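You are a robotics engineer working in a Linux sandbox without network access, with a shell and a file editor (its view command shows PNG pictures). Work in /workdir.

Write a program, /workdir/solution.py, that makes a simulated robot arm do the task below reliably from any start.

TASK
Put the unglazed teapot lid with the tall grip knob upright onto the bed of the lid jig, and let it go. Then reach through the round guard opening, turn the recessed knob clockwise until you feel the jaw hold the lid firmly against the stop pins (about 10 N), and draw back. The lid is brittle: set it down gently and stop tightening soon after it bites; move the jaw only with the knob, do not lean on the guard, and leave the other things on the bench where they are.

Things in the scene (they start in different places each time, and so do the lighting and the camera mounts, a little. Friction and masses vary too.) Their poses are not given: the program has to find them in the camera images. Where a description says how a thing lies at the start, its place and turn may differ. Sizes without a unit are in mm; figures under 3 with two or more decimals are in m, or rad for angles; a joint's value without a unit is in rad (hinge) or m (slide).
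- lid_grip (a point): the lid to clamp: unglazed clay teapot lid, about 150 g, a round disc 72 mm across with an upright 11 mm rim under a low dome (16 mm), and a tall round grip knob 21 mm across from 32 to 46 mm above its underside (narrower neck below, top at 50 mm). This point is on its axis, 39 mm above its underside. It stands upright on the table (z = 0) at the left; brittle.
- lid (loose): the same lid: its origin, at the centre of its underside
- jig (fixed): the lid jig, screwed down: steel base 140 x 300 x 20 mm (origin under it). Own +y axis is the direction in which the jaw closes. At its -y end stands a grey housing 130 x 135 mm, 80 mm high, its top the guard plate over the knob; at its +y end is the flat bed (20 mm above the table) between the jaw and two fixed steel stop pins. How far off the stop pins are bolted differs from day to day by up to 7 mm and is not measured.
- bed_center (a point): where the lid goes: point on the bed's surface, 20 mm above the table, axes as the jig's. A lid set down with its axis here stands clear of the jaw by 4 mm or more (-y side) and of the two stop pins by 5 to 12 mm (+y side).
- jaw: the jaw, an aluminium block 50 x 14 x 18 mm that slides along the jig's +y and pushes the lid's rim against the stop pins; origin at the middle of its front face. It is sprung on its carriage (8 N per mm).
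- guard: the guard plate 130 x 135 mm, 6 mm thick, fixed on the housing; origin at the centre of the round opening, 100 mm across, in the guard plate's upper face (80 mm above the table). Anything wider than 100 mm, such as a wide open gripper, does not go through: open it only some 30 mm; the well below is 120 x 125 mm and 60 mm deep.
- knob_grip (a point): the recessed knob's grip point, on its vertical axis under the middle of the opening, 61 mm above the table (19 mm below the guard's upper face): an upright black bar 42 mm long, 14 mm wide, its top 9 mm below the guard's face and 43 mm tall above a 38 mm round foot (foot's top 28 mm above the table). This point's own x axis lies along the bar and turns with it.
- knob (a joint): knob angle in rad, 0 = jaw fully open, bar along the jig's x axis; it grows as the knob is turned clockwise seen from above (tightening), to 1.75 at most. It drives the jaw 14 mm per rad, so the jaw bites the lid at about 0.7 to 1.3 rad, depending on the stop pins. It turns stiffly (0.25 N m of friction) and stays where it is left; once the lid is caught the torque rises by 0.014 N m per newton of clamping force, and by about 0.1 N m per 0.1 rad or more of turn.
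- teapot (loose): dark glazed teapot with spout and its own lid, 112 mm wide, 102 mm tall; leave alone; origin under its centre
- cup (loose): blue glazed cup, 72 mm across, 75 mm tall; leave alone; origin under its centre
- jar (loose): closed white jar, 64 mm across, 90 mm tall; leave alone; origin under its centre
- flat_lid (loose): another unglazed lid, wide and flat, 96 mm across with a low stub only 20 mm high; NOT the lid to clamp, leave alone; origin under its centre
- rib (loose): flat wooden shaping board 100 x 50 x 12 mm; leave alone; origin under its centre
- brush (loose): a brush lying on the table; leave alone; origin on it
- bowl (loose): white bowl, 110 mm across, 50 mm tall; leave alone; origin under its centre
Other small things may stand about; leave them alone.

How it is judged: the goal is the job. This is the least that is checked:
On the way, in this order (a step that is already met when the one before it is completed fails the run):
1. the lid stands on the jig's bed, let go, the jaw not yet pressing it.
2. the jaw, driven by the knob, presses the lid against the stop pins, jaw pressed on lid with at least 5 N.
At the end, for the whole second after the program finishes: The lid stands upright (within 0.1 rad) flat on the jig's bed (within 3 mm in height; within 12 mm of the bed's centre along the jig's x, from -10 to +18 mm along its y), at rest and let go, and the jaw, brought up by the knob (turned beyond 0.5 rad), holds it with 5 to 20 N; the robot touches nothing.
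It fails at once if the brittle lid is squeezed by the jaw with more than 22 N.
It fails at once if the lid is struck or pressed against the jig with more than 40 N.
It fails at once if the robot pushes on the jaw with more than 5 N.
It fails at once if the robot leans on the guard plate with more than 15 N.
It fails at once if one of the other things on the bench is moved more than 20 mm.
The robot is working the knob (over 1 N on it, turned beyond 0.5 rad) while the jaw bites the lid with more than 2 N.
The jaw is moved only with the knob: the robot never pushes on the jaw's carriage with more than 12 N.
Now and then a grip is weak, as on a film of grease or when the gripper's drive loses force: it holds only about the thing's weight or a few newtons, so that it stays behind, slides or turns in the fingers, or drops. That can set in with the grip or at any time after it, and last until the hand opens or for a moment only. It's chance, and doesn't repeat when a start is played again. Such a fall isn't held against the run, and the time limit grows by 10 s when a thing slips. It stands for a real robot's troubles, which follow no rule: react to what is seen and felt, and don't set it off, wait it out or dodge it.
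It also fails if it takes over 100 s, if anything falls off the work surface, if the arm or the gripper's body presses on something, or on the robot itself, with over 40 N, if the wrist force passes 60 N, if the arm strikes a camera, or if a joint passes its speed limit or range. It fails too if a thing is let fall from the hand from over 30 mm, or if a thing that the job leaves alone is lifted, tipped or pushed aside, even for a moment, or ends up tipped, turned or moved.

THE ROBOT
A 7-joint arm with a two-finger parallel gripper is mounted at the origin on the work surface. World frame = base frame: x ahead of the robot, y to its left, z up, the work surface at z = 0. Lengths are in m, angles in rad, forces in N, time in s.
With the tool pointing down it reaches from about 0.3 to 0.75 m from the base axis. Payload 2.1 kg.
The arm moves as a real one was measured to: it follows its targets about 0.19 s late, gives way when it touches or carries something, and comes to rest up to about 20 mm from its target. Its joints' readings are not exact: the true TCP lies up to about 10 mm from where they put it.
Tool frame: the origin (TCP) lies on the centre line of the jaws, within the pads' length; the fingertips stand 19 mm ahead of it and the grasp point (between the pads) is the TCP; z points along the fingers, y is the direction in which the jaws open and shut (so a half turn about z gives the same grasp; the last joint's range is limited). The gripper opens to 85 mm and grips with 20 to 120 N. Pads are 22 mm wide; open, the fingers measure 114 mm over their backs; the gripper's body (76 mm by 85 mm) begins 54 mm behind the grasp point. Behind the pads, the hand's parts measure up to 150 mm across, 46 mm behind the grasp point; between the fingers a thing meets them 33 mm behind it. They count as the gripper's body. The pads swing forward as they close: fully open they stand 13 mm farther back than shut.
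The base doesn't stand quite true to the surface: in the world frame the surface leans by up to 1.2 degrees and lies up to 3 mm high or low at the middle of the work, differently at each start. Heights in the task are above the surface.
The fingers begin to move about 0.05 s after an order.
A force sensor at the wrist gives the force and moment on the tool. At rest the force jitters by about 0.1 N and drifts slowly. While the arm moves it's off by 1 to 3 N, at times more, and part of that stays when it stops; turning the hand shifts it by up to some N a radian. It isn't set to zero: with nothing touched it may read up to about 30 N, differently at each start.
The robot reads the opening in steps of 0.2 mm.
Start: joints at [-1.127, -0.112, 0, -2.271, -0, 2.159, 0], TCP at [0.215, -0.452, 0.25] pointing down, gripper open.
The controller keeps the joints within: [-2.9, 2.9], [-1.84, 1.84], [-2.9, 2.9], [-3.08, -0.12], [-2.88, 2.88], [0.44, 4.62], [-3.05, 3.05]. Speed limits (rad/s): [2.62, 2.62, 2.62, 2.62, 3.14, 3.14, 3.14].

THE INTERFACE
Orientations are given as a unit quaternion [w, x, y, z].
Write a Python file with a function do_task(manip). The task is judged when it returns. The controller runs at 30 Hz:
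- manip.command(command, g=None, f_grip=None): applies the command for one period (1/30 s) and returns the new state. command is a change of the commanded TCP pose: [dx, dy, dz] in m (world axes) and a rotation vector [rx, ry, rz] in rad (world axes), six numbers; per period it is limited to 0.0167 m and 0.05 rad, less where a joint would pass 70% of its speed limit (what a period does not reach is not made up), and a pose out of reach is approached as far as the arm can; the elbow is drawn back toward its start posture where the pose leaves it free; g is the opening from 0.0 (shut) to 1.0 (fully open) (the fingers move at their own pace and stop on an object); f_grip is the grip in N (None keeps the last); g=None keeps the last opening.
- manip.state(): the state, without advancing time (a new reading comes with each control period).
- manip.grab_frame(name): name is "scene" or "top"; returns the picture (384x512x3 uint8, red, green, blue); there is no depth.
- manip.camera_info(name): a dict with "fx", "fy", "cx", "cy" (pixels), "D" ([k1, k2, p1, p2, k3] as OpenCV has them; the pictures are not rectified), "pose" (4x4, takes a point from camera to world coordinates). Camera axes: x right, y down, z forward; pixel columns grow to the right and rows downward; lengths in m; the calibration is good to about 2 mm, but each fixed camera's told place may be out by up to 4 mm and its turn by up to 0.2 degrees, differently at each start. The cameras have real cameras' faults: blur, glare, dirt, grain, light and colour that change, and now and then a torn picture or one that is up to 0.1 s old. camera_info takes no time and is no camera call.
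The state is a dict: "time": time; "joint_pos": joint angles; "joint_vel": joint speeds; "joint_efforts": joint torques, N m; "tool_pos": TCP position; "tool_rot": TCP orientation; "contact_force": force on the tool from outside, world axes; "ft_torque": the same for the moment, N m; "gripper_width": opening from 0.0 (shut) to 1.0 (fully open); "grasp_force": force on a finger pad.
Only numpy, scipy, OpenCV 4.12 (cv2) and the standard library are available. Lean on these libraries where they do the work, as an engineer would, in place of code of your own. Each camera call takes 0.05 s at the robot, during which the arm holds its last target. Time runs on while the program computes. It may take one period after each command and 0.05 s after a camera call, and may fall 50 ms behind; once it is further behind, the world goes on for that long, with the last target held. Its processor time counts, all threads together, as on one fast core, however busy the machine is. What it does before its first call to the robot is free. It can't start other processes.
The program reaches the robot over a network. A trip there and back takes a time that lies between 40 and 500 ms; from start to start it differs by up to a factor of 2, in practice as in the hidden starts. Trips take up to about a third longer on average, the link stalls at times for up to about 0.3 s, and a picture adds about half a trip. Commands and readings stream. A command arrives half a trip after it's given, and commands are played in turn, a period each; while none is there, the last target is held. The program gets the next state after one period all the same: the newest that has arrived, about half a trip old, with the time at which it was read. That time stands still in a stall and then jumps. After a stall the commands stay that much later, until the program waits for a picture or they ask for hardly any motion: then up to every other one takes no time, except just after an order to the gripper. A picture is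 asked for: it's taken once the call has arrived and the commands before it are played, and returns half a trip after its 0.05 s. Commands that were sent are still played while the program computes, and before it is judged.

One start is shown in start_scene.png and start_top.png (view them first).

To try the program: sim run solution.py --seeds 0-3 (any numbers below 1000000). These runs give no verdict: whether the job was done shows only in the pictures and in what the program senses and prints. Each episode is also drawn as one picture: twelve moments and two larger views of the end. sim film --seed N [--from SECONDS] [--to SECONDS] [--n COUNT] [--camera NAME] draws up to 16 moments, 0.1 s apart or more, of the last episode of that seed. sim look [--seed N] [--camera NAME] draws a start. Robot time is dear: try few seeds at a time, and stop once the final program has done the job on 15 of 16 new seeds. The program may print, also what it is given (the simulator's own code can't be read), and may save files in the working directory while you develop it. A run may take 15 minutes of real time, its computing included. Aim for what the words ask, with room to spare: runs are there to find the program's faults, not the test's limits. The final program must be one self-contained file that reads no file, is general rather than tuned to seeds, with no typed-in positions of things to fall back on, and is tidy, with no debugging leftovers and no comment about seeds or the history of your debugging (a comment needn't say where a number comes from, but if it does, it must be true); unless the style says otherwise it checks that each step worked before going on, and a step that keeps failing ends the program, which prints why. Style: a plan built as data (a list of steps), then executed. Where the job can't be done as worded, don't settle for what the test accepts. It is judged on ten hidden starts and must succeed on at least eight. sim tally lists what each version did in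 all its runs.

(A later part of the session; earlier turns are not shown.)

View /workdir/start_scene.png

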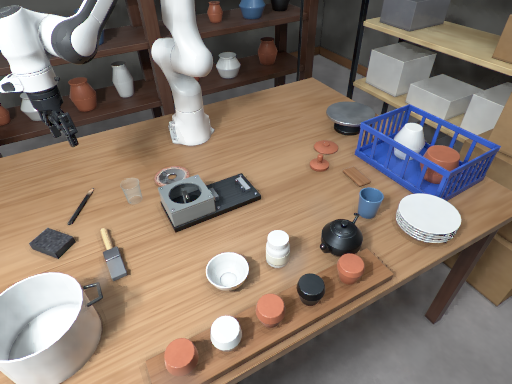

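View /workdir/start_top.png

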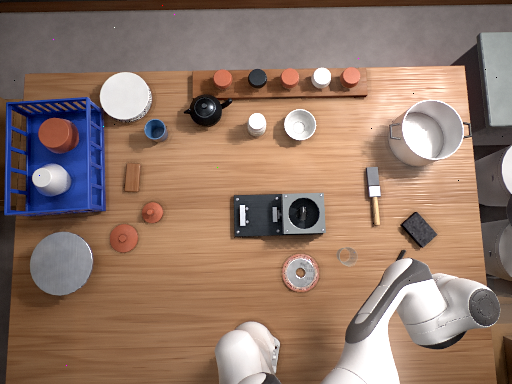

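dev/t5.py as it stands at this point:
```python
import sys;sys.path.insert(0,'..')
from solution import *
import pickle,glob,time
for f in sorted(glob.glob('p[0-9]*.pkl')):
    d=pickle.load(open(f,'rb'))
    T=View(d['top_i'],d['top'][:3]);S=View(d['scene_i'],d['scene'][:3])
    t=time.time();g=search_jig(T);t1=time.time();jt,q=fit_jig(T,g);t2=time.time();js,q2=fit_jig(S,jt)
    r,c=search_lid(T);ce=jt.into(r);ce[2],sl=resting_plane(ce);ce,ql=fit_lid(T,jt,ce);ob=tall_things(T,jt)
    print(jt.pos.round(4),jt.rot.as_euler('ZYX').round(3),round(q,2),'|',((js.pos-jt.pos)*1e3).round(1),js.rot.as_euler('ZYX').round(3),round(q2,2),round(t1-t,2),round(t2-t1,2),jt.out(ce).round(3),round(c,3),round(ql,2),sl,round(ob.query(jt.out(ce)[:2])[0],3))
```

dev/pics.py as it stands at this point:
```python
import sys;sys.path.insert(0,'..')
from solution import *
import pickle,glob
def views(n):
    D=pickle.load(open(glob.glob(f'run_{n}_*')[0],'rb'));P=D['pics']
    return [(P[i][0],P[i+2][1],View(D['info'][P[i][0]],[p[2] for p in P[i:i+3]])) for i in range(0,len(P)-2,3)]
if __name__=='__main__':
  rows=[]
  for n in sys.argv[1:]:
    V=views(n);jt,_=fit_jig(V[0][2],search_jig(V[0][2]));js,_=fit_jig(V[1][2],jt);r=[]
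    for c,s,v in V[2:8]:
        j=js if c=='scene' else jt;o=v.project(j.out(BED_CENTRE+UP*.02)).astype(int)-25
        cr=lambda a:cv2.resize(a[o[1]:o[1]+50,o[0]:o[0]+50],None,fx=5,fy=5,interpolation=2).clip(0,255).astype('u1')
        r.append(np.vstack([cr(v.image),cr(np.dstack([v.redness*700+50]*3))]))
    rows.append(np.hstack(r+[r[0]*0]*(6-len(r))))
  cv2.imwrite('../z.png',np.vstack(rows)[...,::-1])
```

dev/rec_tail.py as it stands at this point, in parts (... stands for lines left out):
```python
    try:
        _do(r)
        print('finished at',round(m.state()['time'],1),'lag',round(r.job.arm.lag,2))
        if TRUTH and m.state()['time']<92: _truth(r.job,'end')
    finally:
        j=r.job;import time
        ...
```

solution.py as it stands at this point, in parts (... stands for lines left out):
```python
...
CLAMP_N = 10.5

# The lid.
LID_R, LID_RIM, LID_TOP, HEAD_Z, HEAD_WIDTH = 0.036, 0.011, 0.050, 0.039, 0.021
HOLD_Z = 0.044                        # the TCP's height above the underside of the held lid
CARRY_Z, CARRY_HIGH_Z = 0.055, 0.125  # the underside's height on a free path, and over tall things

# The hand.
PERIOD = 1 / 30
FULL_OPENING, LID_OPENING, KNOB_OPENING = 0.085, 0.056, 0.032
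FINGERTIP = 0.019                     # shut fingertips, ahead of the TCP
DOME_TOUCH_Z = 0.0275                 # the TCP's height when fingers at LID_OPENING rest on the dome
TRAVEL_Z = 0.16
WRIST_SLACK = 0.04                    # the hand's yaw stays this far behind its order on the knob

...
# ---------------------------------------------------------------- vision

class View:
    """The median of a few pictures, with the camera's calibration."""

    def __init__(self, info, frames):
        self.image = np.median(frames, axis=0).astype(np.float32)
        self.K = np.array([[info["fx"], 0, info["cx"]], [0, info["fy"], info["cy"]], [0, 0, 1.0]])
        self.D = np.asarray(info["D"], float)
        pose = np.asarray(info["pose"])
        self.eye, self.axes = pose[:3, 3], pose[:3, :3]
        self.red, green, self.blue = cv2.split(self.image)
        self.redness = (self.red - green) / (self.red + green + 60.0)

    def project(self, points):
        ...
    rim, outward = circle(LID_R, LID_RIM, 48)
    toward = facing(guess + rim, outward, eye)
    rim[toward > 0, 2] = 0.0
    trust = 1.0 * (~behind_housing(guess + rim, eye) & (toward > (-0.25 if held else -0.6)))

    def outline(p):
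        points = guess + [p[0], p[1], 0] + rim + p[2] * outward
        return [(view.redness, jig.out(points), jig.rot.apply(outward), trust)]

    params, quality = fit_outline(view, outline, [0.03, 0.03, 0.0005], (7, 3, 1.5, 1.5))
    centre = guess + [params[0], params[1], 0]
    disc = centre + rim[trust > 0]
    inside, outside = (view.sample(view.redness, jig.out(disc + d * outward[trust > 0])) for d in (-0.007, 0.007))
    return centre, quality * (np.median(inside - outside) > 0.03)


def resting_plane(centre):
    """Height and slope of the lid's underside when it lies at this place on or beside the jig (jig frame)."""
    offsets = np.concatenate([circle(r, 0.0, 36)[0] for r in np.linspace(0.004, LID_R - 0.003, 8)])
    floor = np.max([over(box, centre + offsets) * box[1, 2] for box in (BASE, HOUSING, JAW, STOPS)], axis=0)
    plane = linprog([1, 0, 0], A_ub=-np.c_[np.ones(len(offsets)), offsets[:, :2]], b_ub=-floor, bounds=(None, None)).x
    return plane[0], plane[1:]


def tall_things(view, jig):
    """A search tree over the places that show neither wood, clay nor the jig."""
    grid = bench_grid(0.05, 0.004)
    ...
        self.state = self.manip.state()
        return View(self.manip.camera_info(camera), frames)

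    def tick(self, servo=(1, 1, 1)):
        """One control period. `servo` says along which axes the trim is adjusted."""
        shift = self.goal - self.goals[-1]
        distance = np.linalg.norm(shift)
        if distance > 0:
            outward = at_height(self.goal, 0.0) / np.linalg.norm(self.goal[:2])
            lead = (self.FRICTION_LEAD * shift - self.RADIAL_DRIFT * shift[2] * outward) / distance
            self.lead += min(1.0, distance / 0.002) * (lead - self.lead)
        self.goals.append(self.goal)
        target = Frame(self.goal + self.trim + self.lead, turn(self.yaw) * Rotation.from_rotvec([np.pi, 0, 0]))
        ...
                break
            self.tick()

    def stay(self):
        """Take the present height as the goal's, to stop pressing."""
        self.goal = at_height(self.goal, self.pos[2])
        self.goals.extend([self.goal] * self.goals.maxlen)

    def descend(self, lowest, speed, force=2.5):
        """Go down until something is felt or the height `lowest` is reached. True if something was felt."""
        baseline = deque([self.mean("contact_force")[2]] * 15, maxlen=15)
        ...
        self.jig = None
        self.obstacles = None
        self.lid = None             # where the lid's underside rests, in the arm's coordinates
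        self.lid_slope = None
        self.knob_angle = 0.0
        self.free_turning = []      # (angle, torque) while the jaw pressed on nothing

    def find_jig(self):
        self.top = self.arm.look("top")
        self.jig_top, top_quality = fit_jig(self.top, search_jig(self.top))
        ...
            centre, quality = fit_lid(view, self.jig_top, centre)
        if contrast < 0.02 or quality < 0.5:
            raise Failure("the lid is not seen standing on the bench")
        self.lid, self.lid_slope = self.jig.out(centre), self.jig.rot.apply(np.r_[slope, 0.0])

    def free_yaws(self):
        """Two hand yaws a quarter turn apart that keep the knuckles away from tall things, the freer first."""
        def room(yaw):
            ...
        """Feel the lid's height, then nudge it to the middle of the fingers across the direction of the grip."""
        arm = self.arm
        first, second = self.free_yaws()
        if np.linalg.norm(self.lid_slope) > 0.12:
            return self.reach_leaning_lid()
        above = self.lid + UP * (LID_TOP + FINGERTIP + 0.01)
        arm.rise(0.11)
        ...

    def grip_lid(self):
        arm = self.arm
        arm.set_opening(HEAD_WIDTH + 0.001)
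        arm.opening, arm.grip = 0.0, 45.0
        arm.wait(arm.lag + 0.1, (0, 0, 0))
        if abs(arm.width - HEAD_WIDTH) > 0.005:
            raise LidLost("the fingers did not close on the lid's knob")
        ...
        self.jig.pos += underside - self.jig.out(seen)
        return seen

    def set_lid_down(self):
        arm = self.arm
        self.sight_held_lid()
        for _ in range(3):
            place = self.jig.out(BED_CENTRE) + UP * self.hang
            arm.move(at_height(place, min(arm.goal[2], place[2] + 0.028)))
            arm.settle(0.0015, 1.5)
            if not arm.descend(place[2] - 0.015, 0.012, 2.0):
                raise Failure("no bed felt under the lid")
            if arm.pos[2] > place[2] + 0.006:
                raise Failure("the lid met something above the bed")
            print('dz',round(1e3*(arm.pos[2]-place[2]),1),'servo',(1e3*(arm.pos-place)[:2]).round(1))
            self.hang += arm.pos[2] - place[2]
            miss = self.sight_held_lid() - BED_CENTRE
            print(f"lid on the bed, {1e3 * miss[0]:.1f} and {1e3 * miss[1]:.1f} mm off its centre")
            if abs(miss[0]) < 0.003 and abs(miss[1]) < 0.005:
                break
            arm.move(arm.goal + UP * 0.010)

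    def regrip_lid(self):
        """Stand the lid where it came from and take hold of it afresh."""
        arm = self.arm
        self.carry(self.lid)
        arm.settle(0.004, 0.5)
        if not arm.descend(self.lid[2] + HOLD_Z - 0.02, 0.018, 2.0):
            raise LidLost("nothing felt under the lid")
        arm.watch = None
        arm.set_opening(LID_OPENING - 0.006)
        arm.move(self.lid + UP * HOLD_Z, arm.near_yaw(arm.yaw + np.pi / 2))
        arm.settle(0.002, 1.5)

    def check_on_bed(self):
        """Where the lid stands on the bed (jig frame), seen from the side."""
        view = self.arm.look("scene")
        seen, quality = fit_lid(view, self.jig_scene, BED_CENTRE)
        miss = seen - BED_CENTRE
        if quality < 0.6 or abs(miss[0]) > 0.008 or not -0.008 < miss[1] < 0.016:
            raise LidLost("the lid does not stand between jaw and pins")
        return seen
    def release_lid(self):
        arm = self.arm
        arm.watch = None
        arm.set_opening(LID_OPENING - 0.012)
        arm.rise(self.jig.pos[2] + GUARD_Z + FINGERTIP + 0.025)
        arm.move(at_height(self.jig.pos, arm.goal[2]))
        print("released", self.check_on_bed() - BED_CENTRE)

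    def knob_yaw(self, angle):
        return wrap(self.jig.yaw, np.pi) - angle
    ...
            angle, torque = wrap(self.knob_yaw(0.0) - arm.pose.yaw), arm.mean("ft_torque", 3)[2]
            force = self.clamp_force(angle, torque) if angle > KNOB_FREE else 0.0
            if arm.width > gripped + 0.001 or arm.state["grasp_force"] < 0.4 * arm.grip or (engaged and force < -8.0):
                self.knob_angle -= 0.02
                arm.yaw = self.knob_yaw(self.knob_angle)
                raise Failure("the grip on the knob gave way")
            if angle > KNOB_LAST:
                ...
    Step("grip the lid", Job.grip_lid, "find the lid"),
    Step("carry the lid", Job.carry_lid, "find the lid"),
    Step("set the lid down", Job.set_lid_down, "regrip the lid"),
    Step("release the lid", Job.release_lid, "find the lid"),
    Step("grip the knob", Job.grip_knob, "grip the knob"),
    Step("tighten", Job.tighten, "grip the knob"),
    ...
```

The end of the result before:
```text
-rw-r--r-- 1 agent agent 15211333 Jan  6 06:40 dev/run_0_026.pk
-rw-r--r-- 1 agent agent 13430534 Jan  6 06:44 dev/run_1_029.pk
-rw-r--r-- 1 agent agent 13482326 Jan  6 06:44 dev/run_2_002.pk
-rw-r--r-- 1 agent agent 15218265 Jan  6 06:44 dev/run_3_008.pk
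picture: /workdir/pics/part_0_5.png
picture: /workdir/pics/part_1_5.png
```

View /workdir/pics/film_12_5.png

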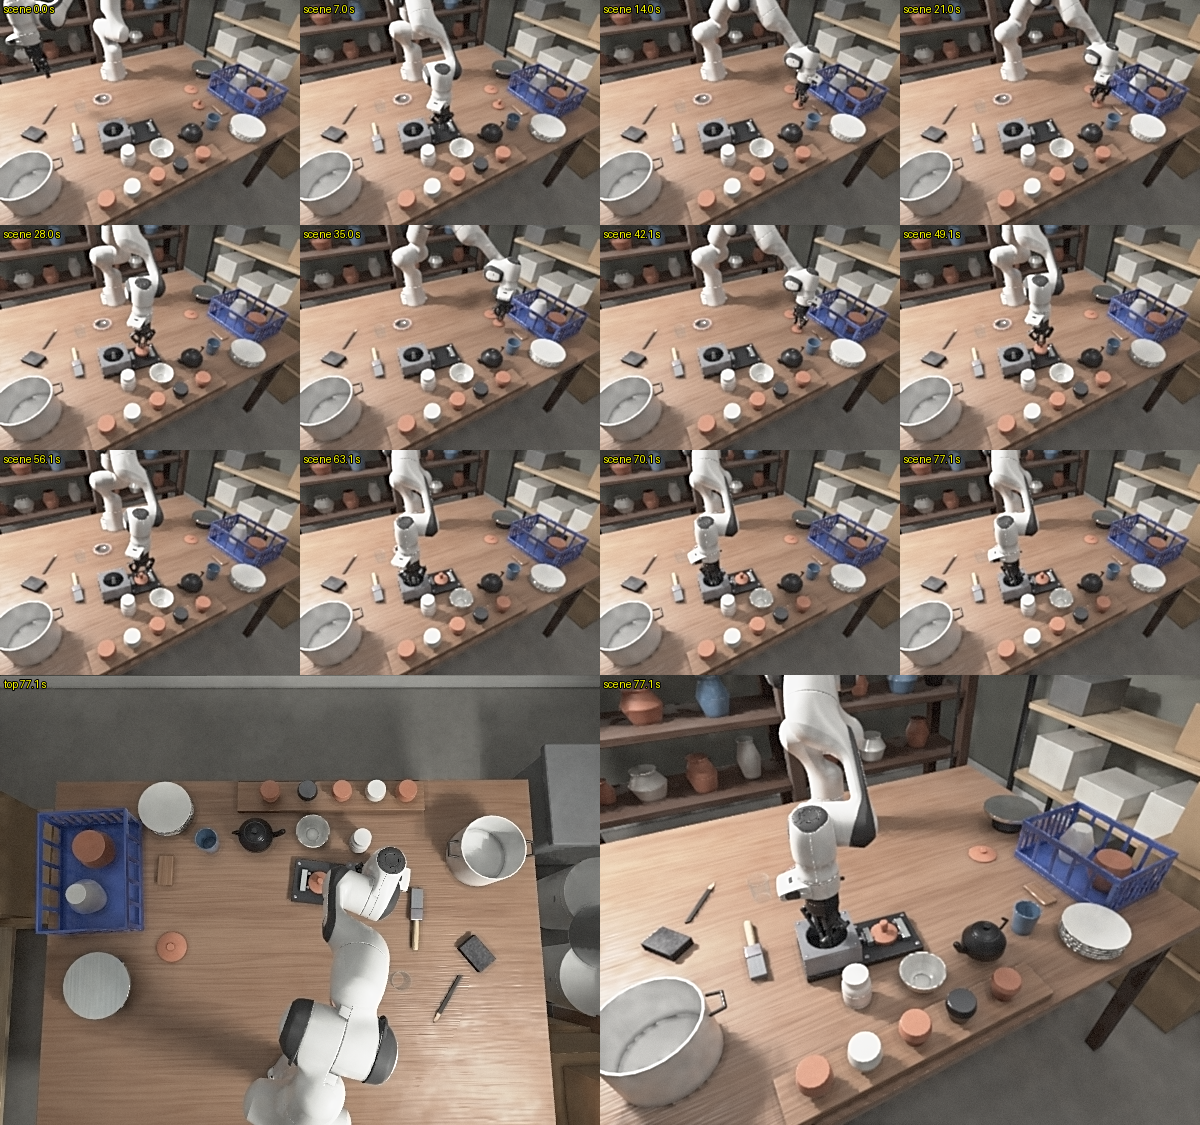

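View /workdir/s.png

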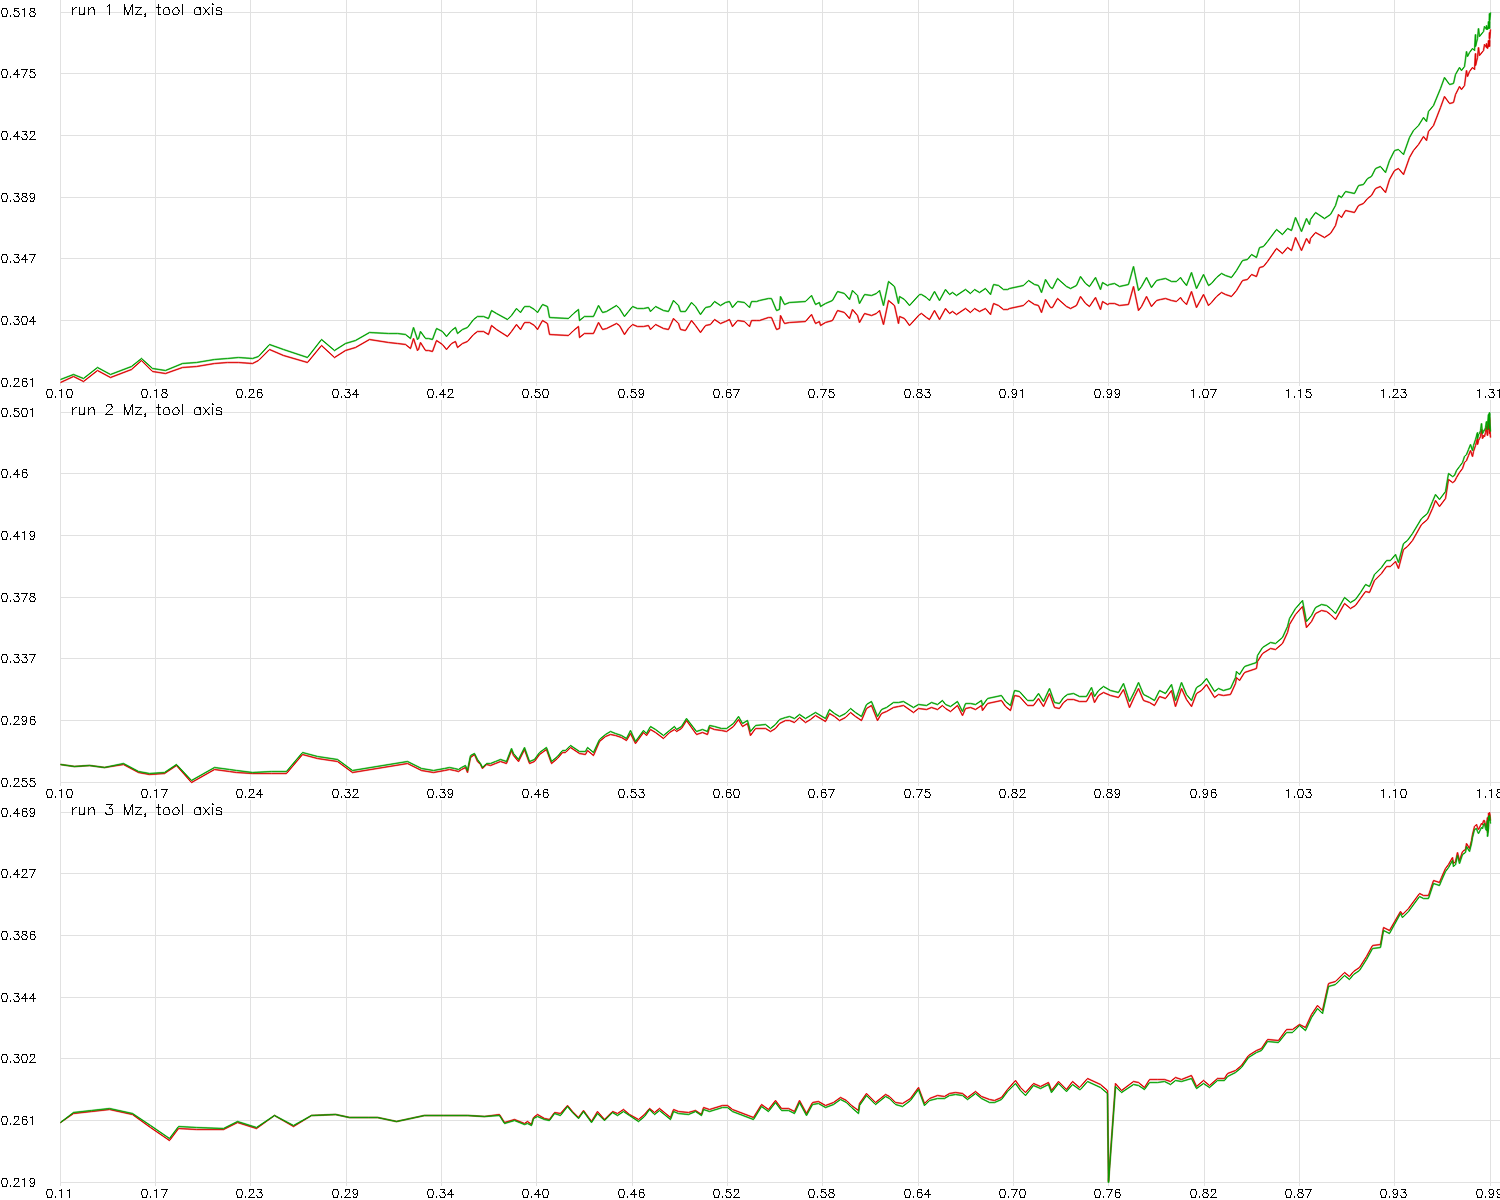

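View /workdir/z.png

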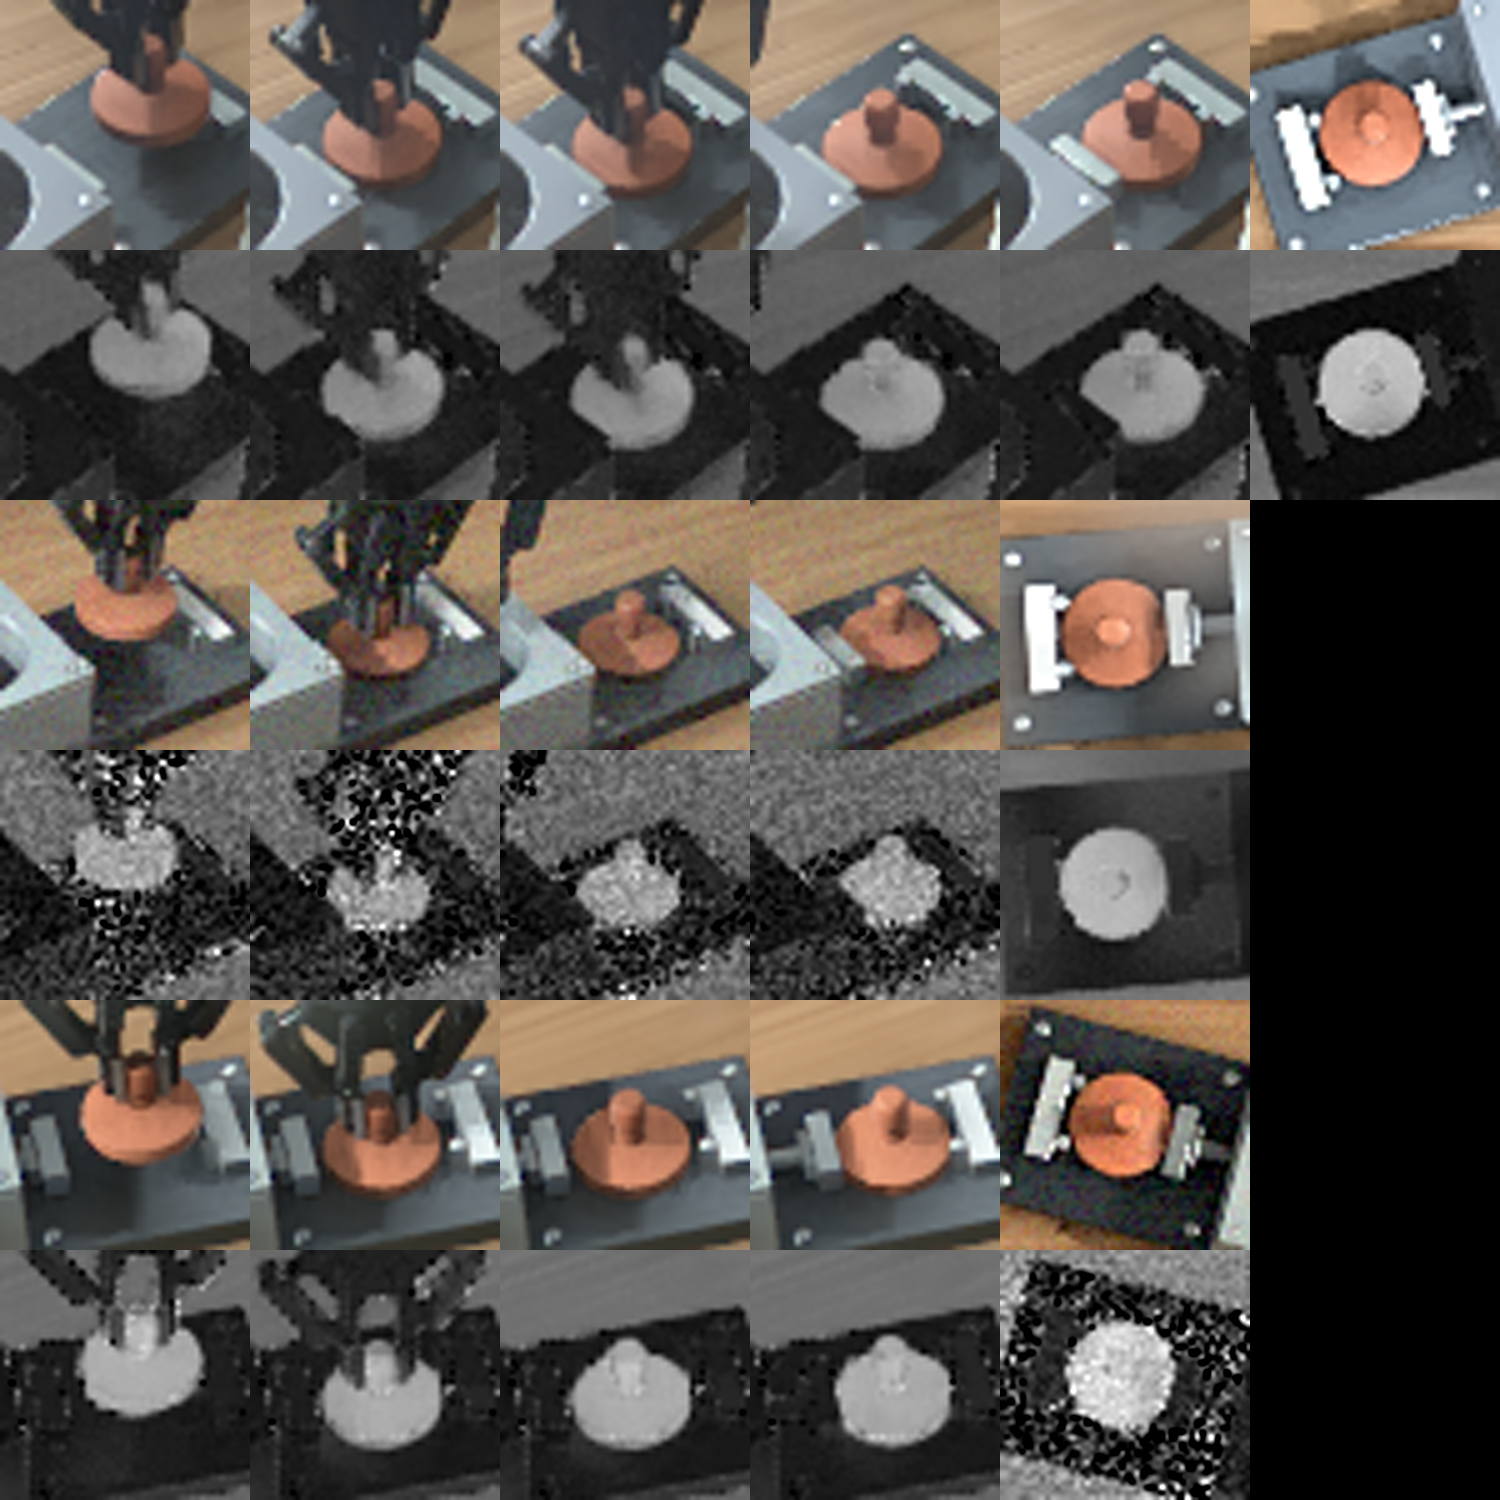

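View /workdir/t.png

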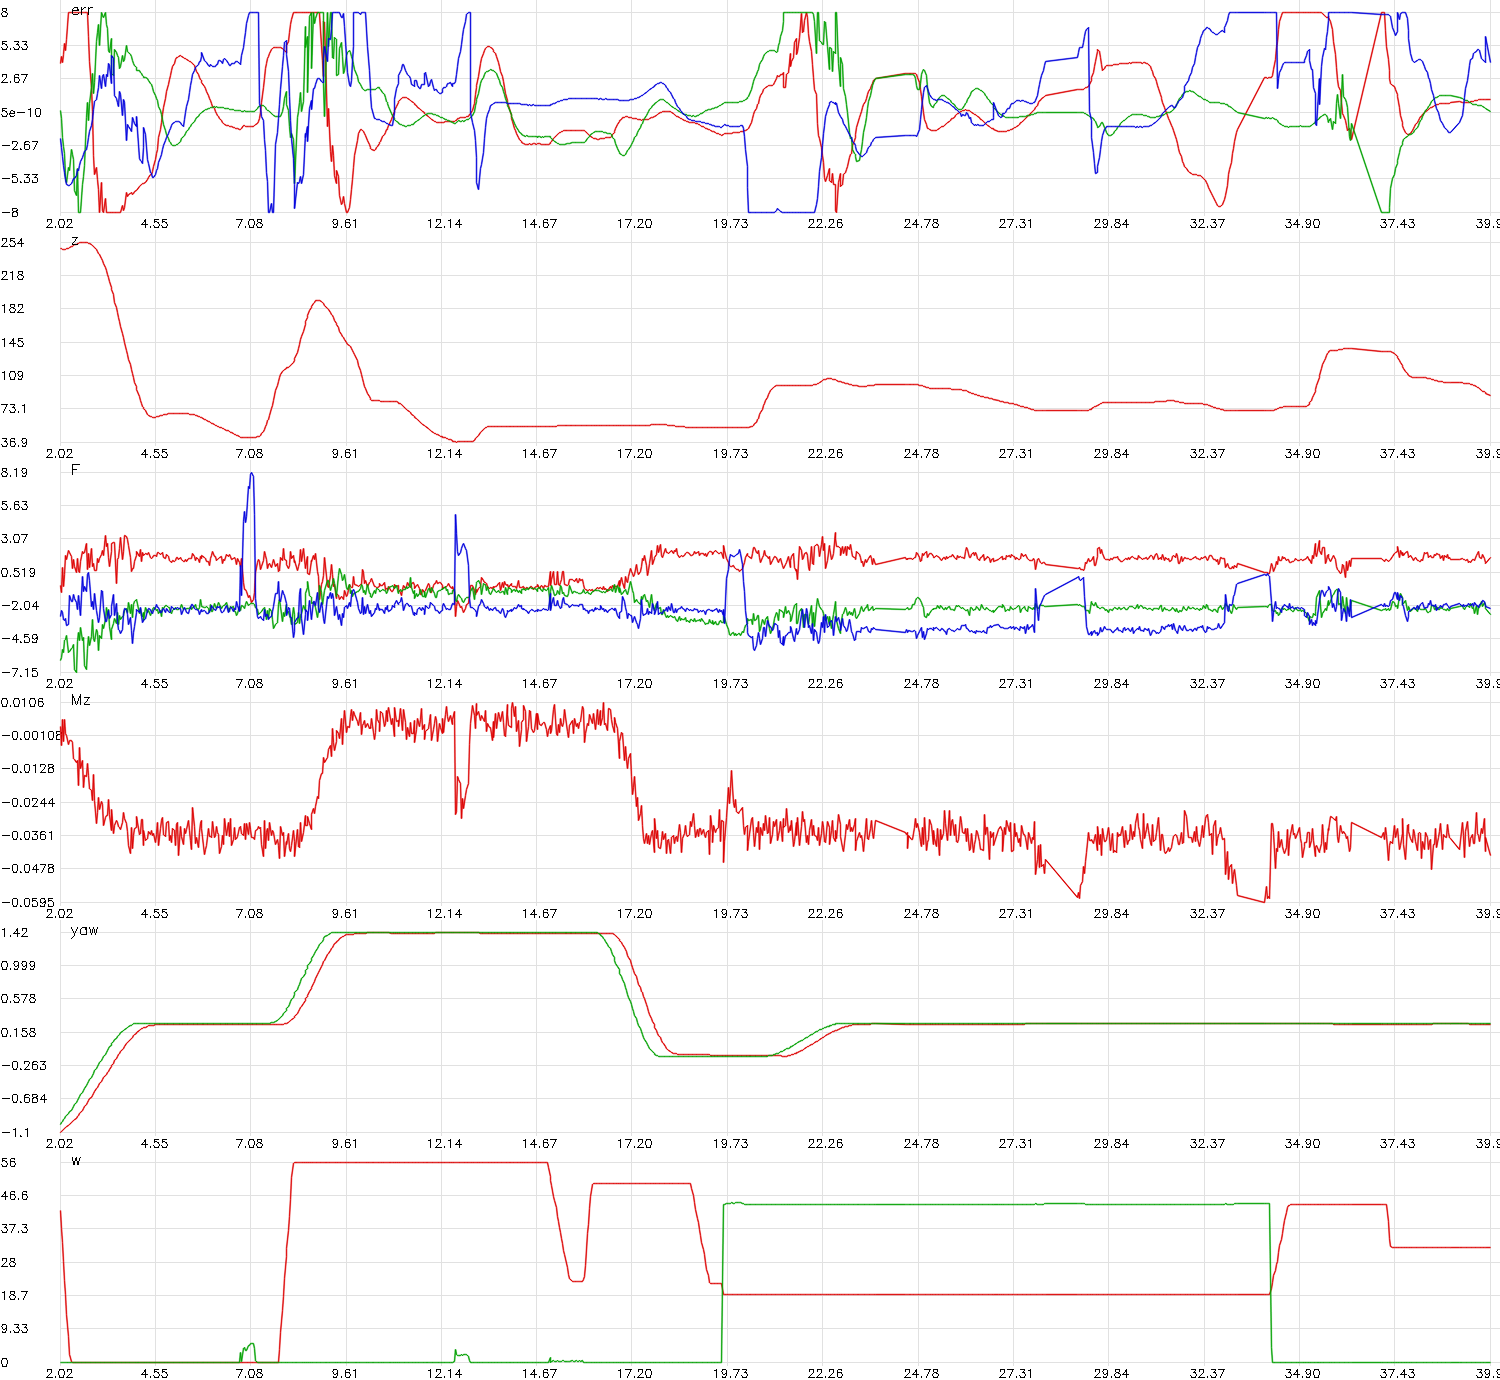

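```bash
cd /workdir; python3 - <<'E'
s=open('solution.py').read()
def rep(a,b):
    global s
    assert s.count(a)==1,(a,s.count(a)); s=s.replace(a,b)
def sect(a,b,new):
    global s
    i=s.index(a);j=s.index(b,i);s=s[:i]+new+s[j:]
rep('''    """The median of a few pictures, with the camera's calibration."""
''','''    """A few pictures averaged, stray pixels left out, with the camera's calibration."""
''')
rep('''        self.image = np.median(frames, axis=0).astype(np.float32)
''','''        frames = np.float32(frames)
        middle = np.median(frames, axis=0)
        self.image = np.clip(frames, middle - 20, middle + 20).mean(axis=0)
''')
rep("self.redness = (self.red - green) / (self.red + green + 60.0)","self.redness = cv2.GaussianBlur(self.red - green, (0, 0), 0.6) / cv2.GaussianBlur(self.red + green + 100, (0, 0), 0.6)")
sect('    trust = 1.0 * (~behind_housing(guess + rim','def resting_plane','''    trust = 1.0 * (~behind_housing(guess + rim, eye) & (toward > (-0.25 if held else -0.6)))

    def contrast(centres):
        """Redness just inside the rim less that just outside, around each centre."""
        ring = centres[:, None] + rim[trust > 0]
        inside, outside = (np.mean([view.sample(view.redness, jig.out((ring + d * outward[trust > 0]).reshape(-1, 3)))
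                                    for d in side * np.array([0.003, 0.007])], axis=0) for side in (-1, 1))
        return (inside - outside).reshape(len(centres), -1)

    trials = guess + np.mgrid[-0.03:0.031:0.002, -0.03:0.031:0.002, 0:1].reshape(3, -1).T
    rough = trials[contrast(trials).mean(axis=1).argmax()]

    def outline(p):
        points = rough + [p[0], p[1], 0] + rim + p[2] * outward
        return [(view.redness, jig.out(points), jig.rot.apply(outward), trust)]

    params, quality = fit_outline(view, outline, [0.01, 0.01, 0.0005], (2, 1.5))
    centre = rough + [params[0], params[1], 0]
    return centre, quality * (np.median(contrast(centre[None])) > 0.02)


''')
rep("DOME_TOUCH_Z = 0.0275                 # the TCP's height when fingers at LID_OPENING rest on the dome\n",
    "DOME_TOUCH_Z = 0.030                  # about the TCP's height when fingers at LID_OPENING rest on the dome\n")
rep("LID_R, LID_RIM, LID_TOP, HEAD_Z, HEAD_WIDTH = 0.036, 0.011, 0.050, 0.039, 0.021","LID_R, LID_RIM, LID_DOME, LID_TOP = 0.036, 0.011, 0.016, 0.050\nHEAD_Z, HEAD_WIDTH = 0.039, 0.021\nPIN_CONTACT = (0.020, 0.030)          # where a stop pin meets the rim, from the lid's axis")
rep('''        arm.set_opening(HEAD_WIDTH + 0.001)
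        arm.opening, arm.grip = 0.0, 45.0
''','''        arm.set_opening(HEAD_WIDTH + 0.002)
        if not self.leaning:
            arm.opening = HEAD_WIDTH + 0.006
            if not arm.descend(self.lid[2] + LID_DOME + FINGERTIP - 0.012, 0.015):
                raise LidLost("no lid felt")
            self.lid[2] = arm.pos[2] - LID_DOME - FINGERTIP
            arm.move(self.lid + UP * HOLD_Z)
            arm.settle(0.003, 1.0)
            arm.set_opening(HEAD_WIDTH + 0.001)
        arm.opening, arm.grip = 0.0, 45.0
''')
rep("        if np.linalg.norm(self.lid_slope) > 0.12:\n","        if self.leaning:\n")
rep("        self.lid, self.lid_slope = self.jig.out(centre), self.jig.rot.apply(np.r_[slope, 0.0])\n","        self.lid, self.lid_slope = self.jig.out(centre), self.jig.rot.apply(np.r_[slope, 0.0])\n        self.leaning = np.linalg.norm(slope) > 0.12\n")
rep("        self.lid_slope = None\n","        self.lid_slope = None\n        self.leaning = False\n        self.hang = HOLD_Z          # the held lid's underside, below the TCP\n        self.unloaded = None        # force and moment at the wrist while the held lid touches nothing\n")
sect('    def set_lid_down(self):','    def regrip_lid','''    def set_lid_down(self):
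        arm = self.arm
        self.sight_held_lid()
        place = self.jig.out(BED_CENTRE) + UP * self.hang
        arm.move(at_height(place, arm.goal[2]))
        arm.settle(0.002, 1.0)
        self.unloaded = arm.mean("contact_force"), arm.mean("ft_torque")
        if not arm.descend(place[2] - 0.015, 0.014, 2.0):
            raise Failure("no bed felt under the lid")
        print('dz',round(1e3*(arm.pos[2]-place[2]),1),'servo',(1e3*(arm.pos-place)[:2]).round(1))
        if arm.pos[2] > place[2] + 0.009:
            raise Failure("the lid met something above the bed")
        self.hang += arm.pos[2] - place[2]

    def seat_lid(self):
        """Slide the lid up to the stop pins, and sideways until both bear, so the jaw cannot wedge it on one."""
        arm = self.arm
        start, seated = arm.goal, 0
        for _ in range(round(6.0 / PERIOD)):
            force = self.jig.rot.inv().apply(arm.mean("contact_force", 3) - self.unloaded[0])
            moment = -(arm.mean("ft_torque", 3) - self.unloaded[1]) @ arm.pose.rot.apply(UP)
            push = -force[1]
            # Where the pins' force acts: -1 or +1 at one pin, 0 when both bear alike.
            side = -(moment + PIN_CONTACT[1] * force[0]) / push / PIN_CONTACT[0] if push > 0.5 * SEAT_N else 0.0
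            if _%4==0: print('seat',force.round(1),round(moment,3),round(side,2),(1e3*self.jig.rot.inv().apply(arm.pos-start)).round(1))
            seated = seated + 1 if push > 0.75 * SEAT_N and abs(side) < 0.45 else 0
            if seated >= 6 or np.linalg.norm(arm.goal - start) > 0.035:
                break
            speed = [-0.008 * np.clip(side, -1, 1), np.clip(0.003 * (SEAT_N - push), -0.012, 0.012), 0.0]
            arm.goal = arm.goal + self.jig.rot.apply(speed) * PERIOD
            arm.tick((0, 0, 0), lead=False)
        arm.move(arm.pos - self.jig.rot.apply([0.0, 0.001, 0.0]))
        print("seated",seated)
        if seated < 6:
            print("the lid was not felt to bear on both pins")

''')
rep("CARRY_Z, CARRY_HIGH_Z =","SEAT_N = 6.0                          # the lid is slid against the pins with this force\nCARRY_Z, CARRY_HIGH_Z =")
rep("    def tick(self, servo=(1, 1, 1)):","    def tick(self, servo=(1, 1, 1), lead=True):")
rep("        if distance > 0:\n","        if lead and distance > 0:\n")
rep("            lead = (self.FRICTION_LEAD * shift - self.RADIAL_DRIFT * shift[2] * outward) / distance\n            self.lead += min(1.0, distance / 0.002) * (lead - self.lead)","            wanted = (self.FRICTION_LEAD * shift - self.RADIAL_DRIFT * shift[2] * outward) / distance\n            self.lead += min(1.0, distance / 0.002) * (wanted - self.lead)")
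rep('''        arm.move(arm.pos - self.jig.rot.apply([0.0, 0.001, 0.0]))
''','''        arm.stay()
        arm.wait(arm.lag, (0, 0, 0))
''')
sect('    def stay(self):','    def descend','''    def stay(self):
        """Take the present place as the goal, to stop pressing."""
        self.goal = self.pos
        self.goals.extend([self.goal] * self.goals.maxlen)

''')
rep('''        arm.set_opening(LID_OPENING - 0.012)
''','''        underside = arm.pose.out(UP * self.hang)
        arm.set_opening(LID_OPENING - 0.012)
''')
rep('''        print("released", self.check_on_bed() - BED_CENTRE)
''','''        seen = self.check_on_bed()
        print("released", (1e3*(seen - BED_CENTRE)).round(1), (1e3*(underside - self.jig.out(seen))).round(1))
        self.jig.pos += at_height(underside - self.jig.out(seen), 0.0)
''')
rep('''    Step("release the lid"''','''    Step("seat the lid", Job.seat_lid, "regrip the lid"),
    Step("release the lid"''')
rep('''                self.knob_angle -= 0.02
''','''                print('gave',arm.width,gripped,arm.state["grasp_force"],force,angle)
                self.knob_angle -= 0.02
''')
open('solution.py','w').write(s)
r=open('dev/rec_tail.py').read()
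r=r.replace("if TRUTH and m.state()['time']<92:","if TRUTH and m.state()['time']<92 and r.job.arm.pos[2]>.15:")
open('dev/rec_tail.py','w').write(r)
E
cd dev; python3 t5.py; cat > t6.py <<'E'
from pics import *
import time
for n in sys.argv[1:]:
    V=views(n);jt,_=fit_jig(V[0][2],search_jig(V[0][2]));js,_=fit_jig(V[1][2],jt);o=''
    for k,(c,s,v) in enumerate(V[2:]):
        held=s['grasp_force']>10;t=time.time()
        ce,q=fit_lid(v,js if c=='scene' else jt,BED_CENTRE+UP*(.035 if k==0 else 0),held);o+=f"{c[0]}{int(held)} {(1e3*(ce-BED_CENTRE)[:2]).round(1)} {q:.2f} | "
    print(o,round(time.time()-t,2))
E
python3 t6.py 0 1 2 3; cd ..; cat solution.py dev/rec_tail.py > rec.py; sim run rec.py --seeds 5
```

```text
[ 0.4353 -0.0241  0.008 ] [0.071 0.006 0.003] 1.0 | [-5.6 -0.4  0.1] [0.071 0.002 0.016] 0.96 0.46 0.11 [0.637 0.331 0.008] 0.077 1.0 [-0. -0.] 0.069
[ 0.5314 -0.2562 -0.0015] [ 0.047 -0.019  0.005] 1.0 | [ 0.5  1.7 -3.6] [ 0.049 -0.019  0.008] 0.98 0.47 0.1 [0.504 0.211 0.001] 0.061 0.94 [-0. -0.] 0.188
[ 0.4263 -0.0742  0.0066] [-0.256  0.02  -0.011] 1.0 | [-2.2  1.9 -2.3] [-0.249  0.013 -0.006] 1.0 0.44 0.11 [0.635 0.224 0.   ] 0.101 1.0 [-0. -0.] 0.071
[ 0.6134 -0.1956 -0.0007] [ 0.263  0.002 -0.006] 0.96 | [ 6.9 -8.2  0. ] [ 0.277  0.011 -0.002] 0.87 0.47 0.08 [ 0.419  0.297 -0.004] 0.089 1.0 [-0. -0.] 0.189
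[ 0.5592 -0.2217 -0.0035] [-0.245 -0.012  0.017] 1.0 | [-10.    3.3  -5.1] [-0.245 -0.002  0.018] 1.0 0.5 0.1 [0.528 0.254 0.002] 0.08 1.0 [-0. -0.] 0.137
[ 0.5744 -0.2191 -0.0049] [-0.137 -0.015  0.013] 0.97 | [ 1.3 -2.8  0.8] [-0.124  0.007  0.012] 0.93 0.45 0.09 [0.556 0.334 0.001] 0.064 1.0 [-0. -0.] 0.146
s1 [ 8.8 -1.1] 1.00 | s1 [-5.8  3.5] 0.93 | s1 [-2.4  1.3] 1.00 | s0 [-0.7  0.5] 1.00 | s0 [-0.7  8. ] 0.85 | t0 [1.  5.4] 1.00 |  0.03
s1 [-5.   0.4] 1.00 | s1 [-2.7  2.1] 1.00 | s0 [-2.3  2.3] 0.97 | s0 [-2.8 12.7] 1.00 | t0 [-0.  10.9] 1.00 |  0.03
s1 [8.  6.3] 1.00 | s1 [0.6 1.6] 1.00 | s0 [1.5 1.3] 1.00 | s0 [0.7 8.6] 0.97 | t0 [2.4 7.2] 1.00 |  0.03
s1 [ 5.7 12.7] 1.00 | s1 [-3.6  4.8] 1.00 | s1 [ 1.3 -0.4] 1.00 | s0 [ 3.1 -1.1] 1.00 | s0 [2.3 7.2] 1.00 | t0 [2.7 5.4] 1.00 |  0.03
seed 5: ran (59.88 s, 0.35 s of it while the program computed)
  peaks (forces smoothed over 0.04 s; joint_speed as a share of its limit): {'wrist_N': 11.42, 'joint_speed': 0.39}
  printed:
      0.0 s  find the jig
      2.0 s  feel the bed
      7.5 s  find the lid
      7.5 s  centre the lid
     19.8 s  grip the lid
     24.2 s  carry the lid
     28.2 s  set the lid down
    sight [ 0.6 -5.5 -0. ] 1.0
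    dz 1.3 servo [1.2 0.1]
     33.7 s  seat the lid
    seat [-0.5 -0.3  1.9] 0.0 0.0 [0. 0. 0.]
    seat [-0.7 -0.3  2.7] -0.006 0.0 [ 0.2 -0.  -0.1]
    seat [-0.9 -0.2  3.5] -0.006 0.0 [ 0.3  0.  -0.1]
    seat [-1.  -0.3  3.8] -0.014 0.0 [ 0.4  0.1 -0.2]
    seat [-0.5 -0.8  2.9] -0.009 0.0 [ 0.4  0.2 -0.2]
    seat [-0.3 -0.9  2.4] 0.001 0.0 [ 0.6  0.9 -0.1]
    seat [-0.1 -0.9  2.4] 0.008 0.0 [ 0.7  2.2 -0.1]
    seat [-0.1 -1.   2.6] 0.011 0.0 [ 0.9  3.5 -0.1]
    seat [-0.2 -1.1  2.8] 0.018 0.0 [ 0.9  4.3 -0.1]
    seat [-0.3 -1.8  2.2] 0.002 0.0 [ 0.9  4.7 -0.1]
    seat [-0.5 -2.2  1.8] 0.001 0.0 [ 0.9  4.8 -0.1]
    seat [-0.7 -2.6  1.5] -0.007 0.0 [ 1.   4.9 -0.1]
    seat [-0.7 -3.4  1.4] -0.008 0.42 [ 0.9  5.  -0.1]
    seat [-1.  -3.7  1.3] -0.012 0.57 [ 0.9  5.1 -0.1]
    seat [-1.2 -4.3  1.4] -0.007 0.51 [ 0.9  5.2 -0.1]
    seat [-1.4 -4.4  1.4] -0.006 0.54 [ 0.9  5.3 -0.1]
    seat [-1.6 -4.8  1.5] -0.004 0.54 [ 0.9  5.4 -0.1]
    seat [-1.8 -5.   1.7] -0.001 0.55 [ 0.9  5.5 -0.1]
    seat [-1.8 -5.2  1.8] -0.004 0.55 [ 0.9  5.5 -0.2]
    seat [-1.8 -5.3  2.2] -0.005 0.56 [ 0.8  5.6 -0.2]
    seat [-1.7 -5.6  2.4] -0.006 0.51 [ 0.7  5.6 -0.3]
    seat [-1.7 -5.6  2.7] -0.008 0.53 [ 0.7  5.7 -0.3]
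    seat [-1.7 -5.7  3.2] -0.004 0.49 [ 0.7  5.7 -0.3]
    seat [-1.7 -5.8  3.3] -0.003 0.48 [ 0.6  5.7 -0.3]
    seat [-1.6 -5.9  3.5] -0.005 0.46 [ 0.6  5.7 -0.3]
    seat [-1.5 -5.9  3.9] -0.003 0.42 [ 0.6  5.7 -0.4]
    seat [-1.5 -6.   4. ] -0.002 0.38 [ 0.6  5.8 -0.4]
    seated 6
     37.5 s  release the lid
    released [-1.3  5.5  0. ] [ 2.7 -0.  -0.4]
     40.8 s  grip the knob
     46.5 s  tighten
    gave 0.012742037470725996 0.012742037470725996 70.27206301689148 -8.003964102631336 0.6597638422699887
    'tighten' failed: the grip on the knob gave way
     50.3 s  grip the knob
     52.5 s  tighten
    gave 0.012742037470725996 0.012742037470725996 69.61498618125916 -10.18413587179492 0.7621132598271152
    'tighten' failed: the grip on the knob gave way
     54.3 s  grip the knob
     56.5 s  tighten
    gave 0.012742037470725996 0.012742037470725996 68.90750169754028 -12.373480256773915 0.8449706402453092
    'tighten' failed: the grip on the knob gave way
    Giving up: 'tighten' keeps failing.
    finished at 58.2 lag 0.36
    dev/run_4_013.pk
seed 5 drawn, picture: /workdir/pics/film_13_5.png
1 run
```

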